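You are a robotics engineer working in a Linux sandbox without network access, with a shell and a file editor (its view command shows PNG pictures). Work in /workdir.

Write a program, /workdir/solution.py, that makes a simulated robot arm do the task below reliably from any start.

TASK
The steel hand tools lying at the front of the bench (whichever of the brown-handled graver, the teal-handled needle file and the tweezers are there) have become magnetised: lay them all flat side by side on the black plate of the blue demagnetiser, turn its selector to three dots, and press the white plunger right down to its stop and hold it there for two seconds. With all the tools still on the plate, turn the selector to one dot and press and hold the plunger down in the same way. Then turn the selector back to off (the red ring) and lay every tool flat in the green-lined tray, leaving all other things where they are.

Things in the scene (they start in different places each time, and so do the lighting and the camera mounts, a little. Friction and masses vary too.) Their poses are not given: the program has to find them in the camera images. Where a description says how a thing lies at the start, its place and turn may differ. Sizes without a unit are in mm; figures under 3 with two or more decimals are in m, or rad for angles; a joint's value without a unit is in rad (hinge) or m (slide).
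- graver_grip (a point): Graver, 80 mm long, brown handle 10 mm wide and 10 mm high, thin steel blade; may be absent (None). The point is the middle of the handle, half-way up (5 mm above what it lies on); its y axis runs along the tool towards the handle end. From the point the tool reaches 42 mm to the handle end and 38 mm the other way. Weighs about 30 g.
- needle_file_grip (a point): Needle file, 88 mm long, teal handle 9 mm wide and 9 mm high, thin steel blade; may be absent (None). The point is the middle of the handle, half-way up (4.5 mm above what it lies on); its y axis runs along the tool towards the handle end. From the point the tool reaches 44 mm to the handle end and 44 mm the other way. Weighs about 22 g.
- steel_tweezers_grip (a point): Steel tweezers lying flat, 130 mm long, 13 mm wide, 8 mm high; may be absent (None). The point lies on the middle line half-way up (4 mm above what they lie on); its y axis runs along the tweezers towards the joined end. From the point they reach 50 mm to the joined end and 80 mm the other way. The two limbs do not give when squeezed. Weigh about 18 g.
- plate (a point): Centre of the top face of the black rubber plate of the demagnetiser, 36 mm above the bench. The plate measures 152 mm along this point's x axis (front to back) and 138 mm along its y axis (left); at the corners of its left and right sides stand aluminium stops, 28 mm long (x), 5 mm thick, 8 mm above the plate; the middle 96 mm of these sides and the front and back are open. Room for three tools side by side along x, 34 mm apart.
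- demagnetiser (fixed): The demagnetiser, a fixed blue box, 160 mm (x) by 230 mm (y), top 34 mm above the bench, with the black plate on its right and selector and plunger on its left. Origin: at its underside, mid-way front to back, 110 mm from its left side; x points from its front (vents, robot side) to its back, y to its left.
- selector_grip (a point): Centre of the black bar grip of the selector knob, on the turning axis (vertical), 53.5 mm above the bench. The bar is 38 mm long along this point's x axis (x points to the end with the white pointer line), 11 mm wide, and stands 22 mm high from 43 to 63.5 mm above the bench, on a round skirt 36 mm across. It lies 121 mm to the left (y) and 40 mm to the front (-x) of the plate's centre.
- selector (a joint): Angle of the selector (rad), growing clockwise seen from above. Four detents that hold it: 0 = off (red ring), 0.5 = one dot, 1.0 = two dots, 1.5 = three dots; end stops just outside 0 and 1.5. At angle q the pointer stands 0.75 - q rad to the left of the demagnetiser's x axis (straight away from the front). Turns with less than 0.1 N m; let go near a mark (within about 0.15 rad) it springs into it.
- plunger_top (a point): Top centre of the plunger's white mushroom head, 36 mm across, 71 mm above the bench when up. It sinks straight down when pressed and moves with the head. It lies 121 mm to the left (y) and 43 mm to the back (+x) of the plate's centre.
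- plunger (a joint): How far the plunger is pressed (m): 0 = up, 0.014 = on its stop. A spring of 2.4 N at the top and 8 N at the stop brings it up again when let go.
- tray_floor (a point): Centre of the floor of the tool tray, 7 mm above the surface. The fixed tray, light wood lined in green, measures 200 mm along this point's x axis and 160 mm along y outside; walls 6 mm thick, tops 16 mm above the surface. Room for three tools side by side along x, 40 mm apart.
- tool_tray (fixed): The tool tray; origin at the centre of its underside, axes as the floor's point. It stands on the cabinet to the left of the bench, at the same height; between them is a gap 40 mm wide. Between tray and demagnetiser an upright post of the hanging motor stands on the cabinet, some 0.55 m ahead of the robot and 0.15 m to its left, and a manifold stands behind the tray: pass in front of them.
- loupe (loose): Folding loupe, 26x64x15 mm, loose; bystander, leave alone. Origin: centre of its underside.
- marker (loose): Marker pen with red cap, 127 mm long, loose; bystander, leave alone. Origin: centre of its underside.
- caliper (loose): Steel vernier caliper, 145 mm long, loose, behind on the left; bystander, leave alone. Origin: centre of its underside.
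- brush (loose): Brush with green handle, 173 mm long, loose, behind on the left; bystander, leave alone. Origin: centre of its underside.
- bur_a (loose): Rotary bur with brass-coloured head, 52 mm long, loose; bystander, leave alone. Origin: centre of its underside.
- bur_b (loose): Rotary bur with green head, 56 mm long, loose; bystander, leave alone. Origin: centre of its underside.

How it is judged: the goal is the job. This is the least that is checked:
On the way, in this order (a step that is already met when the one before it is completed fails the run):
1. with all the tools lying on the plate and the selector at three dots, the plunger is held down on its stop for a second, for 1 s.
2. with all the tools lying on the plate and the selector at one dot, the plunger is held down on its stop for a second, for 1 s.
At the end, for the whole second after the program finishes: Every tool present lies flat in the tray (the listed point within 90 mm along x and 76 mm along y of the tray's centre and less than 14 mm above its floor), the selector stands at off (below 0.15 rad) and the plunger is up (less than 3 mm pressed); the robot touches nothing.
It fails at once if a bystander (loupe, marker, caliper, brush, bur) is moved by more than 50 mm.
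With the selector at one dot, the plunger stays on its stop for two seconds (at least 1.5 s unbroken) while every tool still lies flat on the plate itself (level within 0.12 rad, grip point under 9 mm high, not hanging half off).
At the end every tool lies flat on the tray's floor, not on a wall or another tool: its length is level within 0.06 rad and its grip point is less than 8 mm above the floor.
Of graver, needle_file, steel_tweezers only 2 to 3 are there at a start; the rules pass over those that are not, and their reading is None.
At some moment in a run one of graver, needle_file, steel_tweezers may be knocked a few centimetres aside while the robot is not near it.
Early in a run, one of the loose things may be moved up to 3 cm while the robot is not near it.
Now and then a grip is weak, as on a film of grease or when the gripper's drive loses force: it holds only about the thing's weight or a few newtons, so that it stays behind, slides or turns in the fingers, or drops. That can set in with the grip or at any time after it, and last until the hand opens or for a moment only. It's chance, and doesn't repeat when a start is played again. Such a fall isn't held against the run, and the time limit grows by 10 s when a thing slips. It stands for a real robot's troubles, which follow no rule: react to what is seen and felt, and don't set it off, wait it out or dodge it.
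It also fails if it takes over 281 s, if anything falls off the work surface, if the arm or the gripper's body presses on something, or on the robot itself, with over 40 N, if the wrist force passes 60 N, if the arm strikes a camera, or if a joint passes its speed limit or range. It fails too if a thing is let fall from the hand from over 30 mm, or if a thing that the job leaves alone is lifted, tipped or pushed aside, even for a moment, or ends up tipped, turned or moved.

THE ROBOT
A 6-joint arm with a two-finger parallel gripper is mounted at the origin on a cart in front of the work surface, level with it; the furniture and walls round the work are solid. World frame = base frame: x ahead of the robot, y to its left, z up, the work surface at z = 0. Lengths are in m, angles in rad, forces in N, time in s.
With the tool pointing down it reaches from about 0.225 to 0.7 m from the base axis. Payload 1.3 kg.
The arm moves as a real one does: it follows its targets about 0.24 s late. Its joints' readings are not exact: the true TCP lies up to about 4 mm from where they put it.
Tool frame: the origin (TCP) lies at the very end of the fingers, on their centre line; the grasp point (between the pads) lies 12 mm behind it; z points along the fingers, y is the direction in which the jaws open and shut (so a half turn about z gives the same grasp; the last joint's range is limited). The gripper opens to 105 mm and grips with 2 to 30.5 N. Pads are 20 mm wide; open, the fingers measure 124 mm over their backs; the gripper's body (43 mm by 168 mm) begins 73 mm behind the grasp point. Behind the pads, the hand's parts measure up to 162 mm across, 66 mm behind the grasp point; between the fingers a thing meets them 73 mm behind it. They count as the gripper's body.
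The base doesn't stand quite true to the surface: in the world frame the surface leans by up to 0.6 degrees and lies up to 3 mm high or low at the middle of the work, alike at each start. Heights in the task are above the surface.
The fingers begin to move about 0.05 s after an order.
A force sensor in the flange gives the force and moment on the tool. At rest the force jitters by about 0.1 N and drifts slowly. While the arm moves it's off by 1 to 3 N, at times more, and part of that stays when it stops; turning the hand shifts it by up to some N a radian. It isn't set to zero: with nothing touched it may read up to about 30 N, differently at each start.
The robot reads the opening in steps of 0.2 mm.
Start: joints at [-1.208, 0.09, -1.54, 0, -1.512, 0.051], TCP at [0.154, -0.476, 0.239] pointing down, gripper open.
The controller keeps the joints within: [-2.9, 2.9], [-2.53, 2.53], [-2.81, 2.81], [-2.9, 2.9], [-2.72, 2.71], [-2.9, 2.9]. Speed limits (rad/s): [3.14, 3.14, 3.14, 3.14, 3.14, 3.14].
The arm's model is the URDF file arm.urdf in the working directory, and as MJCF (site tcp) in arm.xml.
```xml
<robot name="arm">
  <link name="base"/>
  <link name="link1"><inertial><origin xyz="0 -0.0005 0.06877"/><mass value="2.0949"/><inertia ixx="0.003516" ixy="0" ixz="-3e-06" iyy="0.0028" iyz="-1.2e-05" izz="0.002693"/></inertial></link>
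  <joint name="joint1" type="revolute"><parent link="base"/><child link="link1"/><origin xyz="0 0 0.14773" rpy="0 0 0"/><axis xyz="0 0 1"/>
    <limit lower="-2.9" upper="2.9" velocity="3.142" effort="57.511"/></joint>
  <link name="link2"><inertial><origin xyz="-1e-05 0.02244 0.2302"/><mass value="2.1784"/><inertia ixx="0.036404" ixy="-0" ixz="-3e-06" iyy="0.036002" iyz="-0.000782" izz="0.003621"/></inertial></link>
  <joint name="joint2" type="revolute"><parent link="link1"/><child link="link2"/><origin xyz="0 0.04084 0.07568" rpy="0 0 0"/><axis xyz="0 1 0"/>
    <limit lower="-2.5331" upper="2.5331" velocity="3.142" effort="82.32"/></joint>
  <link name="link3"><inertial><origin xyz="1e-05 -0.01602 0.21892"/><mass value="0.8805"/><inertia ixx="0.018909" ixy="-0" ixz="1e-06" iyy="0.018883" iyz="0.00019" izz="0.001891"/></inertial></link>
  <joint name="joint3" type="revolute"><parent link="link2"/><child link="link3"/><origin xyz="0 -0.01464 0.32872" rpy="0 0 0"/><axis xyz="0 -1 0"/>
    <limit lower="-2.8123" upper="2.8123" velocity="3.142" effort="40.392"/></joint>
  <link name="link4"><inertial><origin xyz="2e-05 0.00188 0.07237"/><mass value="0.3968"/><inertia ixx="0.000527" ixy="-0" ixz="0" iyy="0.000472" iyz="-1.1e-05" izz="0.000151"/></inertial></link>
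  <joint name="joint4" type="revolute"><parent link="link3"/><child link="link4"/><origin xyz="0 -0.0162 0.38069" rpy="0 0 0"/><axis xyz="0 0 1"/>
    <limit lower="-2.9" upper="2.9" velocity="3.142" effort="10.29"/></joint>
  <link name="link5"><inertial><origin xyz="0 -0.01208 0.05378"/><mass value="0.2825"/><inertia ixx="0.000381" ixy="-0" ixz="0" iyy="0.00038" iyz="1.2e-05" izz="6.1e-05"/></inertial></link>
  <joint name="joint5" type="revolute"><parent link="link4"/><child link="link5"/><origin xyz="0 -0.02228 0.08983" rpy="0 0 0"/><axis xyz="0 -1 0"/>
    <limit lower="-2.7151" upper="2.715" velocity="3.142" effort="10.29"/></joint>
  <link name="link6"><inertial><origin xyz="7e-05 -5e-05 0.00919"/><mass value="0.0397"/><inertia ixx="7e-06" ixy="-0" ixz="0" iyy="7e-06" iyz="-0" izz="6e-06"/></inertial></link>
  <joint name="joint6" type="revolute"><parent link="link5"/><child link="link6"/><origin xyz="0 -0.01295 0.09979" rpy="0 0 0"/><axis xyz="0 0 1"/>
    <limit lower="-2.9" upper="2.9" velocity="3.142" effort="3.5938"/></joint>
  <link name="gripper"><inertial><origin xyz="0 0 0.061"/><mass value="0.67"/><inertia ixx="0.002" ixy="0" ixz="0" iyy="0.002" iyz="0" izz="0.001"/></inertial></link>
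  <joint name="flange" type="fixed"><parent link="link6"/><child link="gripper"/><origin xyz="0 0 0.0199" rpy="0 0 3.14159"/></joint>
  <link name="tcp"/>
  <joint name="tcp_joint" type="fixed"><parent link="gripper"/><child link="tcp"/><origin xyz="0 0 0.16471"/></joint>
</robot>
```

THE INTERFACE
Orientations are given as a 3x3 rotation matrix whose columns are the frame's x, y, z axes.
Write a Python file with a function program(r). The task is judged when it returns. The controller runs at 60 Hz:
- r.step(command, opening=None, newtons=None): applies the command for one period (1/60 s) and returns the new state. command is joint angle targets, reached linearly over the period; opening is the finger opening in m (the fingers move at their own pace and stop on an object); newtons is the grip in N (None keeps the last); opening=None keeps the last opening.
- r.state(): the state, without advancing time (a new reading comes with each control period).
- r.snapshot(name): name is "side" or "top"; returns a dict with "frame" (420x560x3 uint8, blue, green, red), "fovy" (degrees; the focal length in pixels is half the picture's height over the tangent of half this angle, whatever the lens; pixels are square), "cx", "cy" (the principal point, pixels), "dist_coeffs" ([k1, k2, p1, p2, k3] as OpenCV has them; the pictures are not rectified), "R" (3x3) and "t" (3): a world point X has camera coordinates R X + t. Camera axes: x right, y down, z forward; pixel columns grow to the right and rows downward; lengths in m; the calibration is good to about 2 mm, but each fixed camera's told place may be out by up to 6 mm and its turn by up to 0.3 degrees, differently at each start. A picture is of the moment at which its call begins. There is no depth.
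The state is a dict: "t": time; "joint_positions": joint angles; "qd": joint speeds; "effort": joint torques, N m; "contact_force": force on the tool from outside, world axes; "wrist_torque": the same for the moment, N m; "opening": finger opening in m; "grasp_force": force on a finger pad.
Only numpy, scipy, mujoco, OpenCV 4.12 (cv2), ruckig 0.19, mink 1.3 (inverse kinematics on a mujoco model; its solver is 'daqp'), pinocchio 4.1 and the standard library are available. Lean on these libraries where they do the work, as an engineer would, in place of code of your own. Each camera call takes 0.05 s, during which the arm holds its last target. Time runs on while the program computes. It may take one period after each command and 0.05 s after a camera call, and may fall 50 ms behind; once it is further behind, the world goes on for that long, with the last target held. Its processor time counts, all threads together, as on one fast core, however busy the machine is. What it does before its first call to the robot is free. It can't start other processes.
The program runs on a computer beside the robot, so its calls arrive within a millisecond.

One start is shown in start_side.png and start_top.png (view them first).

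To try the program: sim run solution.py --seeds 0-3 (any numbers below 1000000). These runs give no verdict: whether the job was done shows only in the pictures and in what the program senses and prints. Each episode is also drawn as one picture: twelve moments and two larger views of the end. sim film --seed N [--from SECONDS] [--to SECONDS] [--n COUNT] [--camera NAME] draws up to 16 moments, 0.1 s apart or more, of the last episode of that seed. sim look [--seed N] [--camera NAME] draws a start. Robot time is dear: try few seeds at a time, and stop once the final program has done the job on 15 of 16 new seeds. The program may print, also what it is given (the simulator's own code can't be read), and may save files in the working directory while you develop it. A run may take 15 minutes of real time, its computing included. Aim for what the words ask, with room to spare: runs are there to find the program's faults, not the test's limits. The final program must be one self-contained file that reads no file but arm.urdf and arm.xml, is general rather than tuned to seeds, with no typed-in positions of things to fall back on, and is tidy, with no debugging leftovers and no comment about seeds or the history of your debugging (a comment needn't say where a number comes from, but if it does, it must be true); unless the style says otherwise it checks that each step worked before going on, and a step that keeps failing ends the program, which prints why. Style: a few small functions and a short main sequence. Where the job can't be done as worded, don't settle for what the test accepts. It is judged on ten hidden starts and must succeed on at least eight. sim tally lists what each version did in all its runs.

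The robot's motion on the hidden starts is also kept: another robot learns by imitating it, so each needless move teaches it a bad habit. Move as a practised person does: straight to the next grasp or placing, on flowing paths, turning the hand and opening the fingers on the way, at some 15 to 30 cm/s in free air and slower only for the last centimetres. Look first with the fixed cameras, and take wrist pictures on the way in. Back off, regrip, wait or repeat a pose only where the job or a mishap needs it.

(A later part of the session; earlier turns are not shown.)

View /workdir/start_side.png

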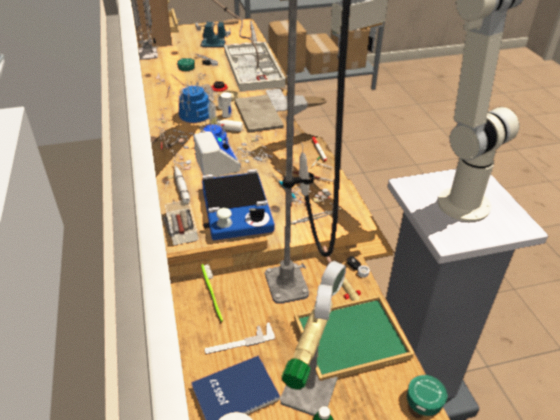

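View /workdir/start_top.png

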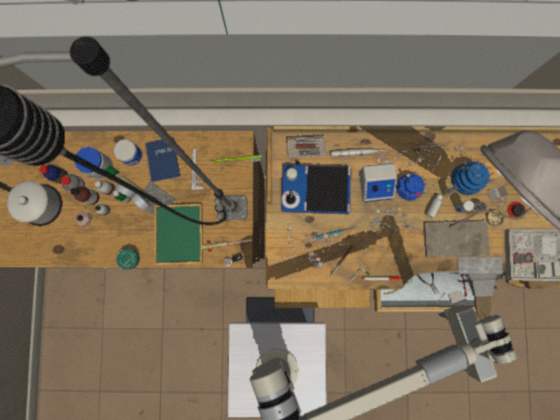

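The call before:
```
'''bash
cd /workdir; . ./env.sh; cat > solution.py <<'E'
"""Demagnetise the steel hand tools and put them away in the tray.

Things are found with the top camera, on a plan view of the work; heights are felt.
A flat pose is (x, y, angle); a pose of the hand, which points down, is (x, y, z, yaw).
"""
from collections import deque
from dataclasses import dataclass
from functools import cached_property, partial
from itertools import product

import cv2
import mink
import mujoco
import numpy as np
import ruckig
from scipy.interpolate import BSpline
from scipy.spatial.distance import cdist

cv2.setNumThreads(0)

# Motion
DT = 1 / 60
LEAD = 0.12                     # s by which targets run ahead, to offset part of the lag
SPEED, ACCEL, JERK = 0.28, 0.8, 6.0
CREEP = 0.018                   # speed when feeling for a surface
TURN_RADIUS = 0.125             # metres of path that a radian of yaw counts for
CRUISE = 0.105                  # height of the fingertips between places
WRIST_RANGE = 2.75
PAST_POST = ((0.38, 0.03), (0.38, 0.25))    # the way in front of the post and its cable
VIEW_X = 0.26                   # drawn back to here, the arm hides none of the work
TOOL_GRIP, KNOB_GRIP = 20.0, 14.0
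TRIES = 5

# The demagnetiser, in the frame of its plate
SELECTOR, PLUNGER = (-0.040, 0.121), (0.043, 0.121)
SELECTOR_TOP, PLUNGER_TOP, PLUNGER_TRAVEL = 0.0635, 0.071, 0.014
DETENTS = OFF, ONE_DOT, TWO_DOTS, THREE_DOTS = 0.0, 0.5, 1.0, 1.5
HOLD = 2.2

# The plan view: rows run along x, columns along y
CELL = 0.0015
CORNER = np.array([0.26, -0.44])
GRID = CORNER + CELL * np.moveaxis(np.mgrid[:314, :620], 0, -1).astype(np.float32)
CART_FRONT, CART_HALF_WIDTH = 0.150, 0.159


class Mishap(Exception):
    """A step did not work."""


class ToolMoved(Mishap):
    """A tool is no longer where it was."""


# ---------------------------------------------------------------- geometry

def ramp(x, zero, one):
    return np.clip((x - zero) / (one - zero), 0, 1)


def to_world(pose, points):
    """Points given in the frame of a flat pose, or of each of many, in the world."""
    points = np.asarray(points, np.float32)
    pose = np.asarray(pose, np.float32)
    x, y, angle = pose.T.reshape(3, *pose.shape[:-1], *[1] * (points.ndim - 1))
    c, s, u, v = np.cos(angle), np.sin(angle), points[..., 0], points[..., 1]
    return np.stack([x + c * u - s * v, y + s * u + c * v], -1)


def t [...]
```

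View /workdir/pics/a.png

```text
0 [-0.18  0.64  0.1 ] [ 0. -0. -0.]  0.0 [ 0.6  -0.17 -0.02] [ 0.44  0.34 -0.09] 3 0.77 0.014 
1 [ 0.52 -1.    0.16] [ 0.    0.   -0.01]  0.0 [ 0.6  -0.16  0.06] [ 0.41  0.33 -0.02] 1 0.65 0.018 
2 [-0.17  0.64  0.11] [ 0.    0.   -0.01]  0.5 [ 0.6  -0.17  0.06] [ 0.43  0.33 -0.08] 0 0.63 0.008 
3 [ 0.59 -1.   -0.01] [-0.    0.    0.02]  1.0 [ 0.6  -0.16  0.03] [ 0.41  0.34 -0.1 ] 3 0.61 0.020 
4 [0.31 0.63 0.14] [-0.01 -0.   -0.03]  0.0 [ 0.59 -0.17 -0.04] [0.44 0.33 0.02] 2 0.82 0.011 
5 [ 0.45 -1.    0.11] [ 0. -0. -0.]  1.0 [ 0.61 -0.17  0.03] [ 0.43  0.33 -0.12] 0 0.60 0.017 
6 [0.33 0.49 0.05] [ 0.    0.   -0.01]  0.0 [ 0.6  -0.18  0.04] [ 0.45  0.33 -0.09] 14 0.71 0.018 
7 [0.51 0.64 0.1 ] [0.   0.   0.03]  0.5 [ 0.6  -0.16  0.  ] [ 0.43  0.34 -0.02] 0 0.92 0.009 
8 [0.31 0.59 0.08] [-0.   -0.   -0.01]  0.5 [ 0.6  -0.16  0.04] [ 0.44  0.33 -0.03] 4 0.74 0.012 
9 [ 0.45  0.64 -0.11] [-0.18 -0.04 -2.9 ] ABS 0.5 [ 0.6  -0.17  0.  ] [ 0.44  0.33 -0.08] 3 0.84 0.013 
10 [0.51 0.57 0.16] [-0. -0. -0.]  0.5 [ 0.6  -0.17 -0.07] [ 0.45  0.33 -0.1 ] 7 0.33 0.009 
11 [ 0.7   0.65 -0.11] [0.02 0.   0.45] ABS 0.5 [ 0.61 -0.17  0.04] [ 0.41  0.32 -0.12] 0 0.30 0.007 
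12 [ 0.52 -1.    0.13] [-0. -0. -0.]  1.0 [ 0.59 -0.17 -0.07] [ 0.41  0.33 -0.05] 0 0.28 0.010 
13 [0.56 0.57 0.16] [0.   0.   0.02]  0.5 [ 0.6  -0.17  0.  ] [ 0.43  0.33 -0.06] 14 0.56 0.012 
14 [ 0.58  0.64 -0.08] [0.01 0.05 2.01] ABS 0.0 [ 0.6  -0.17  0.04] [ 0.44  0.34 -0.02] 0 0.33 0.008 
15 [0.29 0.64 0.16] [-0.   -0.   -0.01]  1.0 [ 0.61 -0.17  0.  ] [0.41 0.33 0.04] 18 0.34 0.009 
16 [0.46 0.65 0.13] [0.   0.   0.02]  1.0 [ 0.6  -0.17 -0.04] [0.43 0.32 0.09] 3 0.29 0.010 
17 [0.57 0.58 0.17] [ 0.  0. -0.]  0.5 [ 0.61 -0.17 -0.03] [0.41 0.33 0.03] 10 0.44 0.009 
18 [0.52 0.63 0.13] [0.   0.   0.02]  1.0 [ 0.59 -0.16 -0.08] [0.45 0.33 0.01] 0 0.44 0.011 
19 [ 0.57  0.55 -0.1 ] [-0.05 -0.14 -1.37] ABS 1.0 [ 0.59 -0.16 -0.08] [0.41 0.34 0.01] 2 0.40 0.007 
20 [0.6  0.59 0.11] [0. 0. 0.]  0.0 [ 0.61 -0.17 -0.02] [ 0.45  0.34 -0.03] 0 0.41 0.011 
21 [0.56 0.6  0.05] [-0.   -0.   -0.04]  0.5 [ 0.61 -0.17  0.06] [0.42 0.33 0.05] 14 0.28 0.009 
22 [ 0.61 -1.    0.13] [-0.   -0.   -0.02]  0.5 [ 0.6  -0.18  0.01] [0.42 0.34 0.08] 2 0.34 0.012 
23 [0.52 0.51 0.19] [-0.   -0.    0.01]  1.0 [ 0.59 -0.17 -0.08] [ 0.42  0.33 -0.04] 0 0.27 0.010 
24 [0.53 0.63 0.06] [-0.    0.   -0.02]  1.0 [ 0.59 -0.17 -0.06] [0.4  0.33 0.09] 0 0.29 0.010 
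25 cannot find the demagnetiser
26 [0.56 0.57 0.12] [ 0.   -0.    0.01]  1.0 [ 0.62 -0.16  0.03] [ 0.42  0.33 -0.11] 10 0.29 0.010 
27 [0.5  0.57 0.14] [ 0.01  0.   -0.01]  0.0 [ 0.59 -0.16 -0.08] [ 0.42  0.35 -0.1 ] 0 0.32 0.010 
28 cannot find the demagnetiser
29 [ 0.58 -1.    0.16] [-0.    0.   -0.01]  1.0 [ 0.61 -0.17  0.05] [ 0.42  0.34 -0.08] 1 0.27 0.012 
30 cannot find the demagnetiser
31 [0.48 0.61 0.17] [-0.   -0.    0.02]  1.0 [ 0.61 -0.17  0.02] [0.43 0.34 0.04] 1 0.30 0.009 
32 [-0.16  0.67 -0.03] [ 0.   -0.    0.01]  1.0 [ 0.59 -0.17 -0.03] [0.44 0.35 0.04] 0 0.32 0.010 
33 [0.58 0.55 0.15] [-0. -0. -0.]  0.5 [ 0.6  -0.17 -0.04] [ 0.41  0.34 -0.11] 1 0.43 0.010 
34 cannot find the demagnetiser
35 [0.42 0.54 0.19] [ 0.    0.   -0.01]  0.5 [ 0.61 -0.17  0.  ] [0.41 0.34 0.09] 18 0.42 0.011 
36 [0.59 0.44 0.1 ] [ 0.    0.   -0.01]  1.0 [ 0.59 -0.17 -0.02] [0.43 0.34 0.09] 14 0.41 0.010 
37 [-0.19  0.64  0.02] [ 0.  0. -0.]  1.0 [ 0.6  -0.17  0.02] [0.4  0.34 0.09] 0 0.44 0.012 
38 [0.51 0.62 0.02] [ 0.    0.   -0.04]  0.5 [ 0.59 -0.17 -0.05] [ 0.42  0.33 -0.1 ] 10 0.36 0.008 
39 [ 0.5  -1.    0.18] [0.   0.   0.01]  1.0 [ 0.6  -0.17 -0.03] [ 0.43  0.34 -0.07] 3 0.37 0.012 
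40 [0.56 0.58 0.13] [-0.   -0.    0.02]  1.0 [ 0.59 -0.17 -0.04] [ 0.41  0.33 -0.08] 10 0.41 0.011 
41 [ 0.56  0.57 -0.11] [-0.06 -0.16 -1.16] ABS 0.5 [ 0.61 -0.16  0.03] [ 0.4   0.33 -0.08] 12 0.33 0.010 
42 cannot find the demagnetiser
43 [0.41 0.61 0.17] [ 0.    0.01 -0.02]  0.5 [ 0.61 -0.16 -0.  ] [ 0.43  0.34 -0.06] 3 0.32 0.009 
44 [0.58 0.54 0.13] [ 0.    0.   -0.01]  1.0 [ 0.59 -0.17  0.07] [ 0.41  0.34 -0.03] 0 0.43 0.012 
45 [-0.16  0.52  0.09] [-0.    0.   -0.02]  0.0 [ 0.6  -0.17  0.05] [0.42 0.34 0.02] 0 0.40 0.011 
46 [0.36 0.59 0.09] [-0.  0.  0.]  0.5 [ 0.59 -0.17 -0.01] [ 0.45  0.34 -0.  ] 1 0.38 0.009 
47 cannot find the demagnetiser
48 [0.41 0.59 0.12] [-0.   -0.    0.01]  1.0 [ 0.6  -0.17  0.02] [0.43 0.34 0.  ] 2 0.41 0.011 
49 [-0.18  0.61  0.14] [ 0.   -0.    0.01]  1.0 [ 0.59 -0.17  0.01] [0.43 0.32 0.11] 6 0.56 0.010 
50 [0.61 0.61 0.1 ] [ 0.    0.   -0.01]  0.5 [ 0.59 -0.18 -0.05] [ 0.44  0.33 -0.11] 0 0.44 0.010 
51 [0.58 0.47 0.2 ] [-0.   -0.    0.01]  1.0 [ 0.6  -0.18  0.05] [ 0.44  0.33 -0.09] 2 0.60 0.009 
52 cannot find the demagnetiser
53 [-0.13  0.61  0.09] [ 0.  0. -0.]  1.0 [ 0.59 -0.16  0.06] [0.4  0.34 0.05] 0 0.33 0.009 
54 [ 0.52 -1.    0.1 ] [-0.   -0.    0.01]  0.5 [ 0.6  -0.17  0.  ] [0.42 0.35 0.07] 20 0.38 0.010 MOVED
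55 [0.42 0.62 0.09] [ 0. -0. -0.]  0.5 [ 0.59 -0.18  0.05] [ 0.43  0.34 -0.06] 0 0.40 0.011 
56 [0.38 0.69 0.12] [ 0. -0.  0.]  0.5 [ 0.61 -0.16  0.05] [ 0.4   0.34 -0.11] 1 0.45 0.010 
57 [0.56 0.65 0.19] [-0.   -0.    0.02]  0.0 [ 0.6  -0.18 -0.07] [0.43 0.33 0.03] 0 0.48 0.008 
58 [0.55 0.41 0.09] [-0.  0. -0.]  0.5 [ 0.59 -0.16 -0.04] [ 0.44  0.33 -0.08] 8 0.37 0.009 
59 [0.39 0.64 0.09] [ 0.   -0.   -0.01]  0.5 [ 0.6  -0.16 -0.03] [0.41 0.33 0.11] 5 0.44 0.010 
60 [ 0.67 -1.    0.11] [-0.   -0.   -0.01]  0.0 [ 0.6  -0.16  0.05] [ 0.45  0.34 -0.09] 11 0.50 0.012 
61 [ 0.56 -1.    0.21] [ 0.    0.   -0.02]  0.0 [ 0.59 -0.17  0.02] [0.42 0.34 0.1 ] 5 0.62 0.013 
62 [0.59 0.44 0.15] [-0.    0.   -0.01]  1.0 [ 0.59 -0.17  0.03] [0.4  0.33 0.11] 0 0.52 0.016 
63 [0.63 0.53 0.17] [ 0.01  0.   -0.  ]  0.0 [ 0.6  -0.17  0.05] [0.43 0.32 0.09] 12 1.01 0.012 
64 [ 0.56  0.65 -0.02] [-0.    0.   -0.02]  0.5 [ 0.59 -0.17  0.04] [0.4  0.34 0.07] 6 1.04 0.009 
65 [ 0.37 -1.    0.13] [ 0.   -0.    0.01]  0.5 [ 0.6  -0.18 -0.07] [ 0.43  0.34 -0.08] 0 0.66 0.013 
66 [0.55 0.57 0.12] [0. 0. 0.]  1.0 [ 0.58 -0.16 -0.03] [ 0.4   0.34 -0.07] 5 0.58 0.010 
67 [0.66 0.59 0.05] [ 0.   -0.   -0.01]  1.0 [ 0.59 -0.17 -0.02] [0.41 0.33 0.01] 0 0.66 0.010 
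68 [0.51 0.58 0.08] [-0.    0.    0.01]  0.5 [ 0.6  -0.16  0.01] [0.45 0.34 0.01] 16 0.83 0.010 
69 [ 0.57 -1.    0.14] [-0.   -0.    0.01]  0.5 [ 0.6  -0.17  0.03] [ 0.42  0.34 -0.02] 10 0.79 0.010 
70 [0.46 0.64 0.14] [ 0. -0. -0.]  1.0 [ 0.6  -0.16 -0.07] [0.43 0.33 0.08] 14 0.78 0.012 
71 [ 0.12 -0.16  0.09] [ 0.  0. -0.]  0.5 [ 0.6  -0.16 -0.04] [0.43 0.33 0.05] 25 0.82 0.012 
[ 0.13 -0.22] [0.81 1.26] [2.56 3.79]
```

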